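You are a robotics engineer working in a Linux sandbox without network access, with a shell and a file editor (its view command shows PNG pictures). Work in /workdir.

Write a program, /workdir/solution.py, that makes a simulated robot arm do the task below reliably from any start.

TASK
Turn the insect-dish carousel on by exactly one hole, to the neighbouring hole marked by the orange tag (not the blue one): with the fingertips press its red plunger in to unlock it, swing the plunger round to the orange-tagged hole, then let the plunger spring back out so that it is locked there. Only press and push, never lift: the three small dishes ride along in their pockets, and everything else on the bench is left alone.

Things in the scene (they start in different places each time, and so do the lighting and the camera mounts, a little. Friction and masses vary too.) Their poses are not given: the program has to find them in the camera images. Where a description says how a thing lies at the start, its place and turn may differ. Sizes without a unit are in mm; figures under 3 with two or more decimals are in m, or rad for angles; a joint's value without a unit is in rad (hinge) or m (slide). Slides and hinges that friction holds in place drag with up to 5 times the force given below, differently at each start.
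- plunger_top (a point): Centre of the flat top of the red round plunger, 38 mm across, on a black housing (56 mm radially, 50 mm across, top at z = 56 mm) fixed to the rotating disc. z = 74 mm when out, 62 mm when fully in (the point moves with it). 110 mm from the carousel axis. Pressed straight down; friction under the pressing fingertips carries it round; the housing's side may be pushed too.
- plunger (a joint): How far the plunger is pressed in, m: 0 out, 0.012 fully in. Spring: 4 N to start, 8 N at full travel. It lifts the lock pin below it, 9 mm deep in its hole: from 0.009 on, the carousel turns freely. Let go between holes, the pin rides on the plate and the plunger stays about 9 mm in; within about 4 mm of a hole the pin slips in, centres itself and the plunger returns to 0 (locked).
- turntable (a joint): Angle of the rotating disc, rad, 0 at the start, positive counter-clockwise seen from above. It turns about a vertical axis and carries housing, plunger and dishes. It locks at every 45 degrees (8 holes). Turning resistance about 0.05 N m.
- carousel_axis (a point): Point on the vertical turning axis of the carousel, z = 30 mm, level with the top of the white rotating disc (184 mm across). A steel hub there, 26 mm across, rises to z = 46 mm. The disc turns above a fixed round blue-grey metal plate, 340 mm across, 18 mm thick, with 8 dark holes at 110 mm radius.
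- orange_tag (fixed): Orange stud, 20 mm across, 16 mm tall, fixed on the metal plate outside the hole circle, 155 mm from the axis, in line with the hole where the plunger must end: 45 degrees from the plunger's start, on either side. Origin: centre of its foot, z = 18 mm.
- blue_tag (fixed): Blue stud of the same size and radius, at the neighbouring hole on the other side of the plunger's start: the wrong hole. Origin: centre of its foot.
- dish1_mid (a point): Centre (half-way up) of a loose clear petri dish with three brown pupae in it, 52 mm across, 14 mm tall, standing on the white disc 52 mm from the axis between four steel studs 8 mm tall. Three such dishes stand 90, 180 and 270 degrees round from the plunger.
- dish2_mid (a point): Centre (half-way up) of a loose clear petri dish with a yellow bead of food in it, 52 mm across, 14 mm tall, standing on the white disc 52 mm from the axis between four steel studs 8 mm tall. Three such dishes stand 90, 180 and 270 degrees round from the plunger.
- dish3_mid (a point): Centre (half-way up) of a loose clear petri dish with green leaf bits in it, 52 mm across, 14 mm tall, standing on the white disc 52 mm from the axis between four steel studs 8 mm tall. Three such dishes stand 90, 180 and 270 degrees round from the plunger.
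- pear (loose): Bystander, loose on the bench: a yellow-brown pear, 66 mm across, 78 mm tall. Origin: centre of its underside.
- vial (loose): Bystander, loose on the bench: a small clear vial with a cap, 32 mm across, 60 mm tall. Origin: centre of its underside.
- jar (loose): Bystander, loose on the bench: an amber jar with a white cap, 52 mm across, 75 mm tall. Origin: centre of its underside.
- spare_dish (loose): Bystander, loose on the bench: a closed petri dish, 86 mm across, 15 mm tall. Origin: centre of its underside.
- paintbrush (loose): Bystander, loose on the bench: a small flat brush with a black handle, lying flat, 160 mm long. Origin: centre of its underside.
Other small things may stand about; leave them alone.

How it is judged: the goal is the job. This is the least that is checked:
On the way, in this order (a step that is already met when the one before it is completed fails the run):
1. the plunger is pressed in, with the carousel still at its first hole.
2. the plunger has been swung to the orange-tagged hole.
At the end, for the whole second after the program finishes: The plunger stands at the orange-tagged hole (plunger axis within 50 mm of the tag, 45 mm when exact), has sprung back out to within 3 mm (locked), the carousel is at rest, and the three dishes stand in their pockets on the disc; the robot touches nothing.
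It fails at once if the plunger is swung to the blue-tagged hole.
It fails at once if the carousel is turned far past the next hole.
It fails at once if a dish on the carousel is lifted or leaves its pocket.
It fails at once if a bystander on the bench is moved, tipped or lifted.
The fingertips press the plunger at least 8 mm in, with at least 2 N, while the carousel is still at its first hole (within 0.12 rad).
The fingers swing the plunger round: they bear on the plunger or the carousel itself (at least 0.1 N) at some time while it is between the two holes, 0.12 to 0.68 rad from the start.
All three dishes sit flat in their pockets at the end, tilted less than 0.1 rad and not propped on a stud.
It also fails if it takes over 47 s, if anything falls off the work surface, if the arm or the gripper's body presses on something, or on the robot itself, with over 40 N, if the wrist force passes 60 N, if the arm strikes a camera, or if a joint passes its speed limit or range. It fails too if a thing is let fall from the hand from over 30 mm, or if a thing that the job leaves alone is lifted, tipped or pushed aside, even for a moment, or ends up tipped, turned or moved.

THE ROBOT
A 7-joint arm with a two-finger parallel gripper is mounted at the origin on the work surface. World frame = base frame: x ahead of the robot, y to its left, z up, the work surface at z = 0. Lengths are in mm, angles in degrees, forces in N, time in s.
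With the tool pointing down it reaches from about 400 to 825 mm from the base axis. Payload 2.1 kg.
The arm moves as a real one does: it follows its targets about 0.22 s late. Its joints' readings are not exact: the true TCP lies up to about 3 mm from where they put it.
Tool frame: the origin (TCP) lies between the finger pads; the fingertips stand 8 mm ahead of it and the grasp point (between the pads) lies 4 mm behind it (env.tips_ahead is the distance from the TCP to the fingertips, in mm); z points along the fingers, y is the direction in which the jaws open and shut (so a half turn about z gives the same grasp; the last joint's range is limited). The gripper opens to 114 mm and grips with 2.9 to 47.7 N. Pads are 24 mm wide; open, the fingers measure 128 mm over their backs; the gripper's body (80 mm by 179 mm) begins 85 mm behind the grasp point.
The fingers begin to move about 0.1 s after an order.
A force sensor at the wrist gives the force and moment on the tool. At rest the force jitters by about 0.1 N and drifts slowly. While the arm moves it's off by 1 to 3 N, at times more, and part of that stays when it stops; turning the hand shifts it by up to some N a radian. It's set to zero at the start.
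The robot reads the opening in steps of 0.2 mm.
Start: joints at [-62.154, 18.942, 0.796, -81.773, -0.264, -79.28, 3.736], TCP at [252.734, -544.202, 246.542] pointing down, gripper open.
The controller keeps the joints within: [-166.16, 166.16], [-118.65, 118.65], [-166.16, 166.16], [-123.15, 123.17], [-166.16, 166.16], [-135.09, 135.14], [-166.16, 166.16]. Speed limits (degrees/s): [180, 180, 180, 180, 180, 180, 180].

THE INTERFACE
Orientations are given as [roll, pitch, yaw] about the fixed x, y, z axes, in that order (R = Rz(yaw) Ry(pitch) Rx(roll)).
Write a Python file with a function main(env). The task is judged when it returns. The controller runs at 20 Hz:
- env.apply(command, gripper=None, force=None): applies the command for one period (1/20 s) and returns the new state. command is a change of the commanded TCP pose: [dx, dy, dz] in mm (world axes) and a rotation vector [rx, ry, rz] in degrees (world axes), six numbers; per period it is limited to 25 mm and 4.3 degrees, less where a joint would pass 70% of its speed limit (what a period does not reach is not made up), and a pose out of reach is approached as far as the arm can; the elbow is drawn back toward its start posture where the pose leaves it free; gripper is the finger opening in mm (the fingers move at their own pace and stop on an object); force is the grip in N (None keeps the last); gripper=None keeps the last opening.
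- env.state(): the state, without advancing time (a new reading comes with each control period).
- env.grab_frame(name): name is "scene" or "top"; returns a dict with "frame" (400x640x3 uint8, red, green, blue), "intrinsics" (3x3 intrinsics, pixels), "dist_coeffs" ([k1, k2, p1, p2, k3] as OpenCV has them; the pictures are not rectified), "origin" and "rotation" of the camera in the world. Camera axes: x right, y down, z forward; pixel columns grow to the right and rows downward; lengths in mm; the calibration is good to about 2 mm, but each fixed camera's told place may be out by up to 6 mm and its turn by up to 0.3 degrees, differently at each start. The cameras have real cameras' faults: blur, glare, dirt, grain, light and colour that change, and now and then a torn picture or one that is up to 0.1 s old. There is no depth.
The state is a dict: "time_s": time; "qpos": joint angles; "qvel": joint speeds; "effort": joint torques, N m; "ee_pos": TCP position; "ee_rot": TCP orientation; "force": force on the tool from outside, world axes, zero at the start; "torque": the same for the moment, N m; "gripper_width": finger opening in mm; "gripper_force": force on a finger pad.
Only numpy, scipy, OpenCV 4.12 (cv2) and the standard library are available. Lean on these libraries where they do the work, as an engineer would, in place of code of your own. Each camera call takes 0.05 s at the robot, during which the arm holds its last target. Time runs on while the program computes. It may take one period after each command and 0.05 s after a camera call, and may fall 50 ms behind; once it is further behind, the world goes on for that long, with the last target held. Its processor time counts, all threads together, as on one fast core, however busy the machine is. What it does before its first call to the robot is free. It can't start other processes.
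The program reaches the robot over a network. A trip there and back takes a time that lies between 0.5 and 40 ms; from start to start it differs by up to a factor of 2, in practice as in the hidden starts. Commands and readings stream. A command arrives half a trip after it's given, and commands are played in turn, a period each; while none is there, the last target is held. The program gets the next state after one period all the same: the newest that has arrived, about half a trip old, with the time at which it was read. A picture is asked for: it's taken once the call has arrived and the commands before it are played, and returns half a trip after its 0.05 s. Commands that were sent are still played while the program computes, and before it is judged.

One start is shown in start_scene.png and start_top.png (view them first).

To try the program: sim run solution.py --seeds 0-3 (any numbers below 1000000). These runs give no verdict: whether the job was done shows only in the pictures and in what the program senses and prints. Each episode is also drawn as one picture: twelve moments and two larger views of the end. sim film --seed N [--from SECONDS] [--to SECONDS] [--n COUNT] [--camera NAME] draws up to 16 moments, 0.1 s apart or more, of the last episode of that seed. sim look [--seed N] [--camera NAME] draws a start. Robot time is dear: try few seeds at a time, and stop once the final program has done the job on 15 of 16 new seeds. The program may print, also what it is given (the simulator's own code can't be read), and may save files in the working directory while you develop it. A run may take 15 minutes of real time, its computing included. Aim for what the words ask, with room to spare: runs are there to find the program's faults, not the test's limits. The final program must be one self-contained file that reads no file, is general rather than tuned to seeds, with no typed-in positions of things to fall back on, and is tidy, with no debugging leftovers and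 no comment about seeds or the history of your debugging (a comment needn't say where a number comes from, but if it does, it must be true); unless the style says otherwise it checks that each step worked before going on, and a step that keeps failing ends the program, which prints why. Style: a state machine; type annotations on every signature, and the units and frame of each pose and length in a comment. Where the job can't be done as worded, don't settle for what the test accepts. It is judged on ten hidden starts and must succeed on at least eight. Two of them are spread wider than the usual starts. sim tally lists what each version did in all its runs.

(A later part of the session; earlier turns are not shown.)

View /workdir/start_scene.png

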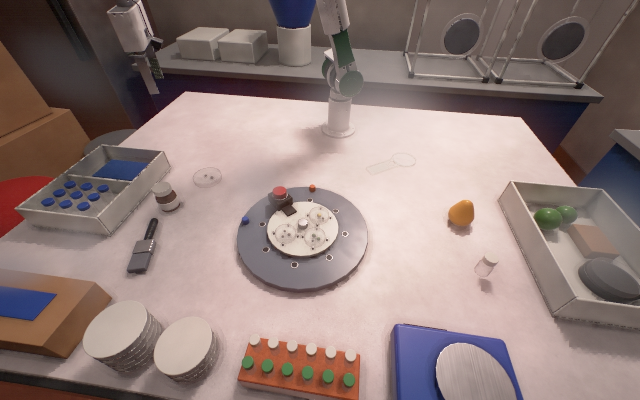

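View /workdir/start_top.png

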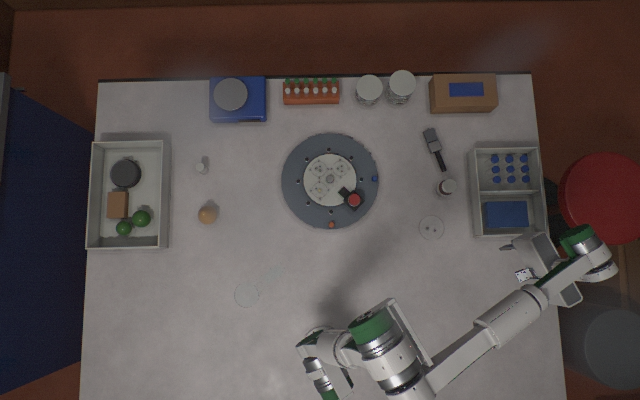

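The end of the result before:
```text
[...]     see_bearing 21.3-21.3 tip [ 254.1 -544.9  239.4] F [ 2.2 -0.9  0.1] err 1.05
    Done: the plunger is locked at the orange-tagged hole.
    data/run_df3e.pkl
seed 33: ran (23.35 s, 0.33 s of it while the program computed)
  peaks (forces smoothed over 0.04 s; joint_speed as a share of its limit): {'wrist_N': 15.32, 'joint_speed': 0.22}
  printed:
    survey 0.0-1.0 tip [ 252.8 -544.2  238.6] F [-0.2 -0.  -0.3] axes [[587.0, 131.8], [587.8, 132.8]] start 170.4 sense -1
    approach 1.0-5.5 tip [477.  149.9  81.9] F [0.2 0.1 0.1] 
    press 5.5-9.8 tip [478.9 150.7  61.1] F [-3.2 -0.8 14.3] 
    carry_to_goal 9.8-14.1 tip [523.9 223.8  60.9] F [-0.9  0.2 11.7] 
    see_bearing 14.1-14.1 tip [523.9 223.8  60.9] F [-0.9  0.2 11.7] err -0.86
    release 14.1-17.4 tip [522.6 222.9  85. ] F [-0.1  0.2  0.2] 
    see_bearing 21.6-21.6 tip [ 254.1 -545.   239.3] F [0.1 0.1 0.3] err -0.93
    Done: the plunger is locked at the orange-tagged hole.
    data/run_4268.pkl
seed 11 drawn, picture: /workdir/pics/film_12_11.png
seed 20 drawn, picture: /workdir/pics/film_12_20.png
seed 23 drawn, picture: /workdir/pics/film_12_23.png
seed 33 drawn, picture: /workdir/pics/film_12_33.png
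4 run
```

```bash
cd /workdir; cat > inject.py <<'E'
_fc = find_carousel
def find_carousel(v):
    c = _fc(v); c.axis = c.axis + 11 * unit(c.midway); return c
_sb = Job.see_bearing
Job.see_bearing = lambda s, cams: None if cams == ("scene",) else _sb(s, cams)
E
sh mkdbg.sh; mv inject.py inject_off.txt; sim run dbg.py --seeds 20; sh mkdbg.sh; cat solution.py
```

View /workdir/pics/film_12_33.png

```text
seed 20: ran (39.3 s, 0.38 s of it while the program computed)
  peaks (forces smoothed over 0.04 s; joint_speed as a share of its limit): {'wrist_N': 15.28, 'joint_speed': 0.21}
  printed:
    survey 0.0-1.0 tip [ 252.8 -544.2  238.6] F [-0.  -0.2  0. ] axes [[656.5, 16.4], [655.2, 14.4]] start 175.0 sense -1
    approach 1.0-5.1 tip [534.4  29.8  81.8] F [-0.1 -0.   0.1] 
    press 5.1-9.5 tip [536.4  29.9  61. ] F [-3.  -0.1 13.7] 
    carry_to_goal 9.5-13.7 tip [574.2 107.7  60.8] F [-2.   1.4 13. ] 
    ALIGN: the scene camera can't make out the disc; going by the arm
    RELEASE failed: the plunger didn't spring back out
    see_bearing 20.7-20.7 tip [ 254.2 -545.1  239.2] F [ 0.9  1.8 -0.3] err -7.04
    INSPECT: not locked at the orange tag, 3.7 degrees off
    approach 20.7-25.2 tip [569.   99.8  82.4] F [ 0.1  0.1 -0.1] 
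    press 25.2-28.8 tip [570.1 100.   60.8] F [-0.4  1.  13.9] 
    carry_to_goal 28.8-30.5 tip [575.3 105.3  60.8] F [-0.9  0.8 12.9] 
    ALIGN: the scene camera can't make out the disc; going by the arm
    release 30.5-33.7 tip [574.8 105.   84.7] F [0.4 0.  0.1] 
    see_bearing 37.5-37.5 tip [ 254.2 -545.1  239.1] F [ 1.3  1.4 -0. ] err -0.86
    Done: the plunger is locked at the orange-tagged hole.
    data/run_8226.pkl
seed 20 drawn, picture: /workdir/pics/film_13_20.png
1 run
"""Turn the insect-dish carousel on by one hole, to the orange tag.

The two cameras find the carousel. The shut fingertips press the plunger onto
its stop and carry it round by friction; the scene camera checks the angle
before they let go. The wrist force tells whether the plunger springs back out,
and a last look confirms where it stands.

Units: mm, rad, N and s unless a name or comment says otherwise. Positions are in
the world (robot base) frame; a bearing is counter-clockwise from world x, seen
from above.
"""
from __future__ import annotations

from dataclasses import dataclass
from enum import Enum, auto
from itertools import count
from typing import Any, Callable

import cv2
import numpy as np
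from scipy.ndimage import uniform_filter1d
from scipy.optimize import least_squares
from scipy.spatial.transform import Rotation

Array = np.ndarray

# The carousel: radii in mm, heights (_Z) in mm above the bench, world frame.
PLATE_RADIUS, PLATE_Z = 170.0, 18.0
DISC_RADIUS, DISC_Z = 92.0, 30.0
TAG_ORBIT, TAG_RADIUS, TAG_MID_Z = 155.0, 10.0, 26.0
PLUNGER_ORBIT, PLUNGER_RADIUS = 110.0, 19.0
HOUSING_Z, PLUNGER_IN_Z, PLUNGER_OUT_Z = 56.0, 62.0, 74.0
PLUNGER_TRAVEL = PLUNGER_OUT_Z - PLUNGER_IN_Z  # mm
HOLE_PITCH = np.pi / 4  # rad

# Part of the bench that is searched for the carousel: mm, world frame.
SEARCH_X, SEARCH_Y = (100.0, 1050.0), (-650.0, 650.0)
CAMERAS = ("scene", "top")
MIN_CONTRAST = 0.08  # faintest tint that counts, as a share of the disc's white
MIN_MATCH = 0.5  # lowest correlation at which the disc counts as recognised

# Motion. Heights are those of the fingertips: mm, world frame.
PERIOD = 0.05  # s
SETTLE_TIME = 0.45  # s
TRAVEL_Z, HOVER_Z = 200.0, PLUNGER_OUT_Z + 9.0
TRAVEL_SPEED, LIFT_SPEED = 280.0, 150.0  # mm/s, on average
TRAVEL_TURN_SPEED = 0.9  # rad/s, on average
SEEK_SPEED, PRESS_SPEED, RELEASE_SPEED = 10.0, 4.5, 10.0  # mm/s
SWING_SPEED, CREEP_SPEED = 32.0, 5.0  # mm/s along the hole circle
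SWING_ACCELERATION = 60.0  # mm/s^2
SWING_GAIN = 1.5  # 1/s: speed per mm still to go
HEIGHT_TOLERANCE = 5.0  # mm: the arm's readings may be out by 3
ALIGN_TOLERANCE = 1.5  # mm along the hole circle; the pin slips in within about 4
MAX_LAG = 30.0  # mm by which the fingertips may trail their command in the swing

# Forces, N. The spring gives 4 to 8, so a firmer push means the plunger is on its stop.
GRIP = 30.0
TOUCH_FORCE, STOP_FORCE = 2.5, 11.0
HOLD_FORCES = (12.0, 18.0)
FORCE_GAIN = 0.012  # mm per period and N
MAX_TRAVEL_FORCE, MAX_SWING_FORCE = 15.0, 32.0

MAX_CORRECTIONS, MAX_FAILURES = 4, 3
LAST_ATTEMPT_TIME = 27.0  # s: an attempt begun later would run over the time allowed


class StepFailed(Exception):
    """A step did not work; the message says why."""


def unit(bearing: float | Array) -> Array:
    """Horizontal unit vector(s), world xy, along a bearing in rad."""
    return np.stack([np.cos(bearing), np.sin(bearing)], axis=-1)


def bearing_of(vector: Array) -> float:
    """Bearing in rad of a world xy vector."""
    return float(np.arctan2(vector[1], vector[0]))


def wrap(angle: float) -> float:
    """The same angle within -pi..pi, rad."""
    return float((angle + np.pi) % (2 * np.pi) - np.pi)


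# ---------------------------------------------------------------- vision


class View:
    """The median of a few frames of one fixed camera, addressed in world coordinates."""

    def __init__(self, frames: list[dict[str, Any]]) -> None:
        self.rgb = np.median([f["frame"] for f in frames], axis=0).astype(np.float32)
        self.intrinsics = np.array(frames[0]["intrinsics"], float)  # pixels
        self.distortion = np.array(frames[0]["dist_coeffs"], float)
        self.origin = np.array(frames[0]["origin"], float)  # mm, world
        self.axes = Rotation.from_euler("xyz", frames[0]["rotation"], degrees=True).as_matrix()

    def sample(self, xy: Array, z: float) -> Array:
        """Colours (rows, cols, 3) seen at world points xy (rows, cols, 2) at height z, mm."""
        points = np.dstack([xy, np.full(xy.shape[:2], z)])
        in_camera = ((points - self.origin) @ self.axes).reshape(-1, 3)
        pixels, _ = cv2.projectPoints(in_camera, np.zeros(3), np.zeros(3),
                                      self.intrinsics, self.distortion)
        pixels = pixels.reshape(xy.shape).astype(np.float32)
        return cv2.remap(self.rgb, pixels, None, cv2.INTER_CUBIC, borderMode=cv2.BORDER_REPLICATE)


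def grid(x_range: tuple[float, float], y_range: tuple[float, float], step: float) -> Array:
    """Regular grid (rows, cols, 2) of xy points, mm."""
    xs, ys = (np.arange(low, high + step / 2, step) for low, high in (x_range, y_range))
    return np.stack(np.meshgrid(xs, ys, indexing="ij"), axis=-1)


def polar(centre: Array, bearings: Array, radii: Array) -> Array:
    """World xy points (bearings, radii, 2) round a centre; mm and rad."""
    return centre + unit(bearings)[:, None] * radii[None, :, None]


def brightness(rgb: Array) -> Array:
    return rgb.mean(axis=-1)


def log_brightness(rgb: Array) -> Array:
    """Brightness on a scale where a change of light adds a constant."""
    return np.log(np.maximum(brightness(rgb), 0.0) + 10.0)


def redness(rgb: Array) -> Array:
    return rgb[..., 0] - rgb[..., 1]


def warmth(rgb: Array) -> Array:
    return rgb[..., 0] - rgb[..., 2]


def coolness(rgb: Array) -> Array:
    return -warmth(rgb)


@dataclass(frozen=True)
class Stud:
    """An upright coloured cylinder on the carousel."""

    orbit: float  # mm from the axis
    radius: float  # mm
    z: float  # mm, world: half-way up
    holes_on: int  # holes from the plunger's start, in the sense of the wanted turn
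    tint: Callable[[Array], Array]


PLUNGER = Stud(PLUNGER_ORBIT, PLUNGER_RADIUS, (HOUSING_Z + PLUNGER_OUT_Z) / 2, 0, redness)
ORANGE_TAG = Stud(TAG_ORBIT, TAG_RADIUS, TAG_MID_Z, 1, warmth)
BLUE_TAG = Stud(TAG_ORBIT, TAG_RADIUS, TAG_MID_Z, -1, coolness)
STUDS = (PLUNGER, ORANGE_TAG, BLUE_TAG)


def fit_disc_rim(view: View, axis: Array, reach: float) -> tuple[Array, float]:
    """Fit a circle to the disc's edge, sought `reach` mm to either side of where axis puts it.

    Returns its centre (mm, world xy) and the share of the edge points that lie on it.
    """
    bearings = np.linspace(0, 2 * np.pi, 120, endpoint=False)
    rays = polar(axis, bearings, DISC_RADIUS + np.arange(-reach, reach, 0.5))
    profiles = cv2.GaussianBlur(brightness(view.sample(rays, DISC_Z)), (9, 1), 0)
    edge = rays[np.arange(len(bearings)), np.gradient(profiles, axis=1).argmin(axis=1)]

    def residuals(circle: Array) -> Array:
        misfit = np.linalg.norm(edge - circle[:2], axis=1) - circle[2]
        return np.append(misfit, circle[2] - DISC_RADIUS)

    fit = least_squares(residuals, [*axis, DISC_RADIUS], loss="cauchy", f_scale=1.0)
    return fit.x[:2], float(np.mean(np.abs(fit.fun[:-1]) < 2.5))


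def find_axis(view: View) -> Array | None:
    """The carousel's axis (mm, world xy): the centre of a bright disc on a dark plate."""
    step = 6.0  # mm
    bench = grid(SEARCH_X, SEARCH_Y, step)
    picture = log_brightness(view.sample(bench, PLATE_Z))
    half = 33 * step  # mm: the plate and a margin of bench
    radii = np.linalg.norm(grid((-half, half), (-half, half), step), axis=-1)
    template = ((radii < DISC_RADIUS) | (radii > PLATE_RADIUS)).astype(np.float32)
    scores = cv2.matchTemplate(picture, template, cv2.TM_CCOEFF_NORMED)
    axis = bench[np.unravel_index(scores.argmax(), scores.shape)] + half
    axis, _ = fit_disc_rim(view, axis, 24.0)
    axis, agreeing = fit_disc_rim(view, axis, 8.0)
    return axis if agreeing > 0.5 else None


def disc_colour(view: View, axis: Array) -> Array:
    """Colour of the white disc round the axis (mm, world xy): the reference for white."""
    ring = polar(axis, np.linspace(0, 2 * np.pi, 60), np.linspace(25.0, 85.0, 10))
    return np.maximum(np.median(view.sample(ring, DISC_Z), axis=(0, 1)), 1.0)


def ring_contrast(view: View, axis: Array, stud: Stud) -> Array:
    """How far the stud's tint stands out at each whole degree of bearing round the axis.

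    The square root keeps one vivid patch from outvoting several faint ones that agree.
    """
    radii = stud.orbit + np.linspace(-0.6, 0.6, 5) * stud.radius
    colours = view.sample(polar(axis, np.radians(np.arange(360.0)), radii), stud.z)
    tint = stud.tint(colours / disc_colour(view, axis)).mean(axis=1)
    return np.sqrt(np.maximum(uniform_filter1d(tint - np.median(tint), 5, mode="wrap"), 0.0))


def find_stud(view: View, axis: Array, stud: Stud, bearing: float) -> Array | None:
    """Centre (mm, world xy) of a stud expected at a bearing (rad); None if it isn't there."""
    white = disc_colour(view, axis)
    expected = axis + stud.orbit * unit(bearing)
    reach = stud.radius + 10.0  # mm: room for blur and for the stud's side
    patch = grid((-reach, reach), (-reach, reach), 1.0)
    inside = np.linalg.norm(patch, axis=-1) <= reach
    centre = expected
    for _ in range(3):
        tint = stud.tint(view.sample(centre + patch, stud.z) / white)
        level = (tint - np.median(tint[~inside])) * inside
        if level.max() < MIN_CONTRAST:
            return None
        weight = np.clip(level / level.max() - 0.35, 0.0, 0.2)
        centre = centre + np.tensordot(weight, patch, 2) / weight.sum()
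    return centre if np.linalg.norm(centre - expected) < 10.0 else None


@dataclass
class Carousel:
    """Where the carousel stands and which way it has to turn."""

    axis: Array  # mm, world xy
    axis_seen_by: dict[str, Array]  # mm, world xy, each with its camera's calibration error
    start: float  # rad: bearing of the plunger's first hole
    sense: int  # +1 if the orange tag lies counter-clockwise, else -1

    @property
    def goal(self) -> float:
        """Bearing of the orange-tagged hole, rad."""
        return self.start + self.sense * HOLE_PITCH

    @property
    def midway(self) -> float:
        """Bearing half-way between the two holes, rad."""
        return (self.start + self.goal) / 2


def find_carousel(views: dict[str, View]) -> Carousel:
    """Locate the carousel at its first hole, from every camera that sees it."""
    axes = {name: axis for name, view in views.items() if (axis := find_axis(view)) is not None}
    if not axes:
        raise StepFailed("no camera sees the carousel")
    if np.linalg.norm(np.ptp(list(axes.values()), axis=0)) > 35.0:
        raise StepFailed("the cameras disagree about where the carousel is")

    # The plunger between its two tags is matched as one pattern, for either sense of turn.
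    scores = {1: np.zeros(360), -1: np.zeros(360)}
    for name, axis in axes.items():
        for stud in STUDS:
            contrast = ring_contrast(views[name], axis, stud)
            for sense in scores:
                scores[sense] += np.roll(contrast, -45 * sense * stud.holes_on)
    sense = max(scores, key=lambda s: scores[s].max())
    rough = np.radians(scores[sense].argmax())

    seen, errors = set(), []
    for name, axis in axes.items():
        for stud in STUDS:
            expected = rough + sense * stud.holes_on * HOLE_PITCH
            centre = find_stud(views[name], axis, stud, expected)
            if centre is not None:
                seen.add(stud)
                errors.append(wrap(bearing_of(centre - axis) - expected))
    if not {PLUNGER, ORANGE_TAG} <= seen:
        raise StepFailed("the plunger and the orange tag aren't both seen")
    return Carousel(np.mean(list(axes.values()), axis=0), axes,
                    float(rough + np.median(errors)), sense)


class DiscTracker:
    """Measures the plunger's bearing with one camera, by the studs and dishes on the disc.

    The fingers don't cover these, and since they are compared with the same camera's
    picture of the start, that camera's calibration error hardly matters.
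    """

    STEP = 1.5  # mm per pixel
    Z = DISC_Z + 5.0  # mm, world: about the middle of studs and dish contents
    POINTS = grid((-96.0, 96.0), (-96.0, 96.0), STEP)  # mm from the axis

    def __init__(self, view: View, axis: Array, start: float) -> None:
        """Remember the disc round axis (mm, world xy) with the plunger at bearing start (rad)."""
        self.axis = axis
        radii = np.linalg.norm(self.POINTS, axis=-1)
        # In the disc's frame, x towards the plunger: the hub, rim and housing are left out.
        housing = (self.POINTS[..., 0] > 30.0) & (np.abs(self.POINTS[..., 1]) < 40.0)
        self.mask = ((radii > 18.0) & (radii < 84.0) & ~housing).astype(np.float32)
        self.reference = self.pattern(self.picture(view), start)

    def picture(self, view: View) -> Array:
        """Log brightness of the disc, its rows along world x and its columns along world y."""
        return log_brightness(view.sample(self.axis + self.POINTS, self.Z))

    def rotation(self, angle: float) -> Array:
        """Affine map (2, 3; pixels) from a frame turned by angle (rad) to the unturned one."""
        middle = (len(self.POINTS) - 1) / 2
        return cv2.getRotationMatrix2D((middle, middle), np.degrees(angle), 1.0).astype(np.float32)

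    def pattern(self, picture: Array, bearing: float) -> Array:
        """Fine detail in the disc's own frame, supposing the plunger is at bearing (rad)."""
        def blur(image: Array, sigma: float) -> Array:
            return cv2.GaussianBlur(image, (0, 0), sigma / self.STEP)

        turned = cv2.warpAffine(picture, self.rotation(bearing), picture.shape,
                                flags=cv2.INTER_LINEAR | cv2.WARP_INVERSE_MAP)
        shading = blur(turned * self.mask, 5.0) / np.maximum(blur(self.mask, 5.0), 1e-3)
< truncated lines 336-339 >
...ef measure(self, view: View, near: float) -> float | None:
        """The plunger's bearing (rad) within 40 degrees of near; None if there is no match."""
        picture = self.picture(view)
        candidates = near + np.radians(np.arange(-40.0, 41.0, 2.0))
        scores = [cv2.matchTemplate(self.pattern(picture, bearing), self.reference[3:-3, 3:-3],
                                    cv2.TM_CCOEFF_NORMED).max() for bearing in candidates]
        rough = float(candidates[np.argmax(scores)])
        try:
            match, warp = cv2.findTransformECC(
                self.reference, self.pattern(picture, rough), self.rotation(0.0),
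                cv2.MOTION_EUCLIDEAN, (cv2.TERM_CRITERIA_COUNT | cv2.TERM_CRITERIA_EPS, 30, 1e-4),
                None, 5)
        except cv2.error:
            return None
        return rough + float(np.arctan2(warp[0, 1], warp[0, 0])) if match > MIN_MATCH else None


# ---------------------------------------------------------------- robot


def pointing_down(yaw: float) -> Rotation:
    """Tool orientation, world frame, with the fingers straight down; yaw in rad."""
    return Rotation.from_euler("xyz", [np.pi, 0.0, yaw])


def ease(seconds: float) -> Array:
    """Share of a move that is done after each period, starting and ending gently."""
    periods = int(np.ceil(max(seconds, 0.3) / PERIOD))
    return (1 - np.cos(np.pi * np.arange(1, periods + 1) / periods)) / 2


class Robot:
    """Keeps the commanded fingertip pose and turns targets into the controller's steps."""

    tip: Array  # commanded point between the fingertips: mm, world
    orientation: Rotation  # commanded tool orientation, world
    yaw: float  # commanded, rad about world z

    def __init__(self, env: Any) -> None:
        self.env = env
        self.state = env.state()
        self.force_zero = np.zeros(3)  # N, world axes
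        self.anchor()

    def anchor(self) -> None:
        """Take the measured pose for the commanded one; right when at rest and unloaded."""
        self.tip, self.orientation = self.measured_tip(), self.measured_orientation()
        self.yaw = float(self.orientation.as_euler("xyz")[2])

    def measured_orientation(self) -> Rotation:
        """Tool orientation in the world frame."""
        return Rotation.from_euler("xyz", self.state["ee_rot"], degrees=True)

    def measured_tip(self) -> Array:
        """Point between the fingertips: mm, world."""
        ahead = self.measured_orientation().apply([0.0, 0.0, self.env.tips_ahead])
        return np.asarray(self.state["ee_pos"], float) + ahead

    def force(self) -> Array:
        """Force on the hand: N, world axes, so z is how hard the fingertips press down."""
        return np.asarray(self.state["force"], float) - self.force_zero

    def step(self, tip: Array, yaw: float) -> None:
        """Command a fingertip position (mm, world) and yaw (rad) for one period, jaws shut."""
        orientation = pointing_down(yaw)
        turn = (orientation * self.orientation.inv()).as_rotvec(degrees=True)
        self.state = self.env.apply([*(tip - self.tip), *turn], gripper=0.0, force=GRIP)
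        self.tip, self.yaw, self.orientation = tip, yaw, orientation

    def rise(self, dz: float) -> None:
        """Move the commanded fingertips dz mm along world z in one period."""
        self.step(self.tip + [0.0, 0.0, dz], self.yaw)

    def lift_to(self, z: float, speed: float) -> None:
        """Move straight up to height z (mm, world) at an average speed in mm/s."""
        first = self.tip[2]
        for share in ease(abs(z - first) / speed):
            self.rise(first + share * (z - first) - self.tip[2])

    def hold(self, seconds: float) -> Array:
        """Keep the command for a time and return the mean force (N, world axes)."""
        forces = []
        for _ in range(round(seconds / PERIOD)):
            self.rise(0.0)
            forces.append(self.force())
        return np.mean(forces, axis=0)

    def resting_force(self) -> Array:
        """Force (N, world axes) once the arm has come to rest."""
        self.hold(SETTLE_TIME)
        return self.hold(0.2)

    def travel(self, tip: Array, yaw: float, speed: float) -> None:
        """Move through free space to tip (mm, world) and yaw (rad), curving round the base."""
        def cylindrical(point: Array, point_yaw: float) -> Array:
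            return np.array([np.hypot(*point[:2]), bearing_of(point), point[2], point_yaw])

        first, last = cylindrical(self.tip, self.yaw), cylindrical(tip, yaw)
        seconds = max(np.linalg.norm(tip - self.tip) / speed,
                      abs(yaw - self.yaw) / TRAVEL_TURN_SPEED)
        for share in ease(seconds):
            radius, bearing, z, yaw_now = first + share * (last - first)
            self.step(np.append(radius * unit(bearing), z), yaw_now)
            if np.linalg.norm(self.force()) > MAX_TRAVEL_FORCE:
                raise StepFailed("the hand met something on its way")

    def settle(self) -> None:
        """Come to rest in free space, zero the force and check that the target is reached."""
        self.force_zero = self.force_zero + self.resting_force()
        if np.linalg.norm(self.measured_tip() - self.tip) > 6.0:
            raise StepFailed("the arm doesn't reach its target")

    def look(self, camera: str) -> View:
        return View([self.env.grab_frame(camera) for _ in range(3)])


# ---------------------------------------------------------------- the job


class State(Enum):
    SURVEY = auto()
    APPROACH = auto()
    PRESS = auto()
    SWING = auto()
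    ALIGN = auto()
    RELEASE = auto()
    WITHDRAW = auto()
    INSPECT = auto()
    DONE = auto()
    GAVE_UP = auto()


class Job:
    """The state machine: each state's method checks its work and returns the next state."""

    carousel: Carousel
    trackers: dict[str, DiscTracker]  # by camera
    home: tuple[Array, float]  # fingertips (mm, world) and yaw (rad), out of the cameras' way
    bearing: float  # rad: where the plunger is believed to be
    stop_z: float  # mm, world: measured fingertip height with the plunger on its stop

    def __init__(self, robot: Robot) -> None:
        self.robot = robot
        self.locked = True  # whether the plunger is known to be out

    def survey(self) -> State:
        """Find the carousel and the way to turn it, while the fingers shut."""
        robot = self.robot
        robot.hold(1.0)
        robot.anchor()
        self.home = (robot.tip, robot.yaw)
        views = {name: robot.look(name) for name in CAMERAS}
        carousel = self.carousel = find_carousel(views)
        self.bearing = carousel.start
        self.trackers = {name: DiscTracker(views[name], axis, carousel.start)
                         for name, axis in carousel.axis_seen_by.items()}
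        return State.APPROACH

    def approach(self) -> State:
        """Bring the shut fingertips to just above the plunger."""
        robot = self.robot
        spot = self.carousel.axis + PLUNGER_ORBIT * unit(self.bearing)  # mm, world xy
        # The hand turns with the disc and ends at yaw 0, its broad side to the scene camera.
        yaw = self.bearing - self.carousel.goal
        robot.travel(np.append(spot, TRAVEL_Z), yaw, TRAVEL_SPEED)
        robot.travel(np.append(spot, HOVER_Z), yaw, LIFT_SPEED)
        robot.settle()
        if robot.state["gripper_width"] > 3.0:
            raise StepFailed("the fingers didn't shut")
        return State.PRESS

    def press(self) -> State:
        """Press the plunger onto its stop, which lifts the pin clear of the plate."""
        robot = self.robot
        was_locked, self.locked = self.locked, False
        touch_z = self.descend_until(TOUCH_FORCE, SEEK_SPEED)
        self.descend_until(STOP_FORCE, PRESS_SPEED)
        self.keep_pressing(SETTLE_TIME)
        self.stop_z = float(robot.measured_tip()[2])
        if abs(self.stop_z - PLUNGER_IN_Z) > HEIGHT_TOLERANCE:
            raise StepFailed(f"the fingertips stopped at a height of {self.stop_z:.1f} mm")
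        if was_locked and touch_z - self.stop_z < PLUNGER_TRAVEL / 2:
            raise StepFailed(f"the plunger went in only {touch_z - self.stop_z:.1f} mm")
        return State.SWING

    def swing(self) -> State:
        """Carry the plunger to where the orange-tagged hole is believed to be."""
        self.carry_to_goal()
        return State.ALIGN

    def align(self) -> State:
        """Correct the angle by the scene camera; without its help, the release will tell."""
        for corrections in count():
            bearing = self.see_bearing(("scene",))
            if bearing is None:
                print("ALIGN: the scene camera can't make out the disc; going by the arm")
                break
            if abs(bearing - self.carousel.goal) * PLUNGER_ORBIT < ALIGN_TOLERANCE:
                break
            if corrections == MAX_CORRECTIONS:
                raise StepFailed("the plunger doesn't line up with the hole")
            self.bearing = bearing
            self.carry_to_goal()
        return State.RELEASE

    def release(self) -> State:
        """Let the plunger out. Only over a hole does it follow the fingertips beyond 3 mm."""
        robot = self.robot
        while robot.measured_tip()[2] < self.stop_z + PLUNGER_TRAVEL / 2:
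            if robot.tip[2] > self.stop_z + 2 * PLUNGER_TRAVEL:
                raise StepFailed("the hand doesn't rise")
            robot.rise(RELEASE_SPEED * PERIOD)
        following = robot.resting_force()[2]
        robot.lift_to(self.stop_z + 2 * PLUNGER_TRAVEL, 3 * RELEASE_SPEED)
        self.locked = following - robot.resting_force()[2] > TOUCH_FORCE
        if not self.locked:
            raise StepFailed("the plunger didn't spring back out")
        return State.WITHDRAW

    def withdraw(self) -> State:
        """Go straight up, then aside so that both cameras see the carousel."""
        self.robot.lift_to(max(TRAVEL_Z, self.robot.tip[2]), LIFT_SPEED)
        self.robot.travel(*self.home, TRAVEL_SPEED)
        self.robot.hold(SETTLE_TIME)
        return State.INSPECT

    def inspect(self) -> State:
        """Finish if the plunger is locked at the orange tag, or start again from where it is."""
        bearing = self.see_bearing(CAMERAS)
        if bearing is None:
            raise StepFailed("no camera makes out the disc with its dishes")
        self.bearing = bearing
        off = bearing - self.carousel.goal  # rad
        if self.locked and abs(off) < HOLE_PITCH / 8:
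            return State.DONE
        print(f"INSPECT: not locked at the orange tag, {np.degrees(off):.1f} degrees off")
        if self.robot.state["time_s"] > LAST_ATTEMPT_TIME:
            print("Giving up: no time is left for another attempt.")
            return State.GAVE_UP
        return State.APPROACH

    def see_bearing(self, cameras: tuple[str, ...]) -> float | None:
        """The plunger's bearing (rad) by those of the cameras that make out the disc."""
        readings = [tracker.measure(self.robot.look(name), self.carousel.midway)
                    for name, tracker in self.trackers.items() if name in cameras]
        bearings = [bearing for bearing in readings if bearing is not None]
        return float(np.mean(bearings)) if bearings else None

    def descend_until(self, push: float, speed: float) -> float:
        """Go down at speed (mm/s) until pressing with push (N); the height then: mm, world."""
        robot = self.robot
        while robot.force()[2] < push:
            if robot.tip[2] < PLUNGER_IN_Z - 2 * HEIGHT_TOLERANCE:
                raise StepFailed("the fingertips don't meet the plunger")
            robot.rise(-speed * PERIOD)
        return float(robot.measured_tip()[2])

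    def pressing_height(self) -> float:
        """Next height to command (mm, world) so that the push stays within HOLD_FORCES."""
        push = self.robot.force()[2]
        return float(self.robot.tip[2] + FORCE_GAIN * (push - np.clip(push, *HOLD_FORCES)))

    def keep_pressing(self, seconds: float) -> None:
        for _ in range(round(seconds / PERIOD)):
            self.robot.rise(self.pressing_height() - self.robot.tip[2])

    def carry_to_goal(self) -> None:
        """Carry the pressed plunger along its circle from self.bearing to the goal.

        The wrist gives by some mm under the drag, so the measured fingertips decide when
        to stop, and the command is then drawn back to them to take the load off.
        """
        robot, goal = self.robot, self.carousel.goal
        pivot = robot.measured_tip()[:2] - PLUNGER_ORBIT * unit(self.bearing)  # mm, world xy
        way = np.sign(goal - self.bearing)
        commanded, speed = self.bearing, 0.0  # rad; mm/s
        while True:
            tip = robot.measured_tip()
            to_go = way * wrap(goal - bearing_of(tip[:2] - pivot)) * PLUNGER_ORBIT  # mm
            if to_go < 0.5:
                break
            lag = to_go - way * (goal - commanded) * PLUNGER_ORBIT  # mm
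            if lag > MAX_LAG or np.linalg.norm(robot.force()) > MAX_SWING_FORCE:
                raise StepFailed("the carousel resists the turn")
            if abs(tip[2] - self.stop_z) > 2.5:
                raise StepFailed("the fingertips no longer hold the plunger in")
            speed = min(np.clip(SWING_GAIN * to_go, CREEP_SPEED, SWING_SPEED),
                        speed + SWING_ACCELERATION * PERIOD)
            turn = way * speed * PERIOD / PLUNGER_ORBIT  # rad
            commanded += turn
            spot = pivot + PLUNGER_ORBIT * unit(commanded)
            robot.step(np.append(spot, self.pressing_height()), robot.yaw + turn)
        robot.step(np.append(tip[:2], robot.tip[2]), robot.yaw)
        self.keep_pressing(SETTLE_TIME)
        self.bearing = goal

    def run(self) -> None:
        """Step through the states. A failed look is repeated; a failed move backs off first."""
        handlers = {
            State.SURVEY: self.survey, State.APPROACH: self.approach, State.PRESS: self.press,
            State.SWING: self.swing, State.ALIGN: self.align, State.RELEASE: self.release,
            State.WITHDRAW: self.withdraw, State.INSPECT: self.inspect,
        }
        state, failures = State.SURVEY, 0
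        while state in handlers:
            try:
                state = handlers[state]()
            except StepFailed as failure:
                failures += 1
                print(f"{state.name} failed: {failure}")
                if failures >= MAX_FAILURES or state is State.WITHDRAW:
                    print("Giving up: no safe way to go on.")
                    self.robot.lift_to(max(TRAVEL_Z, self.robot.tip[2]), LIFT_SPEED)
                    state = State.GAVE_UP
                elif state not in (State.SURVEY, State.INSPECT):
                    state = State.WITHDRAW
        if state is State.DONE:
            print("Done: the plunger is locked at the orange-tagged hole.")


def main(env: Any) -> None:
    Job(Robot(env)).run()
```

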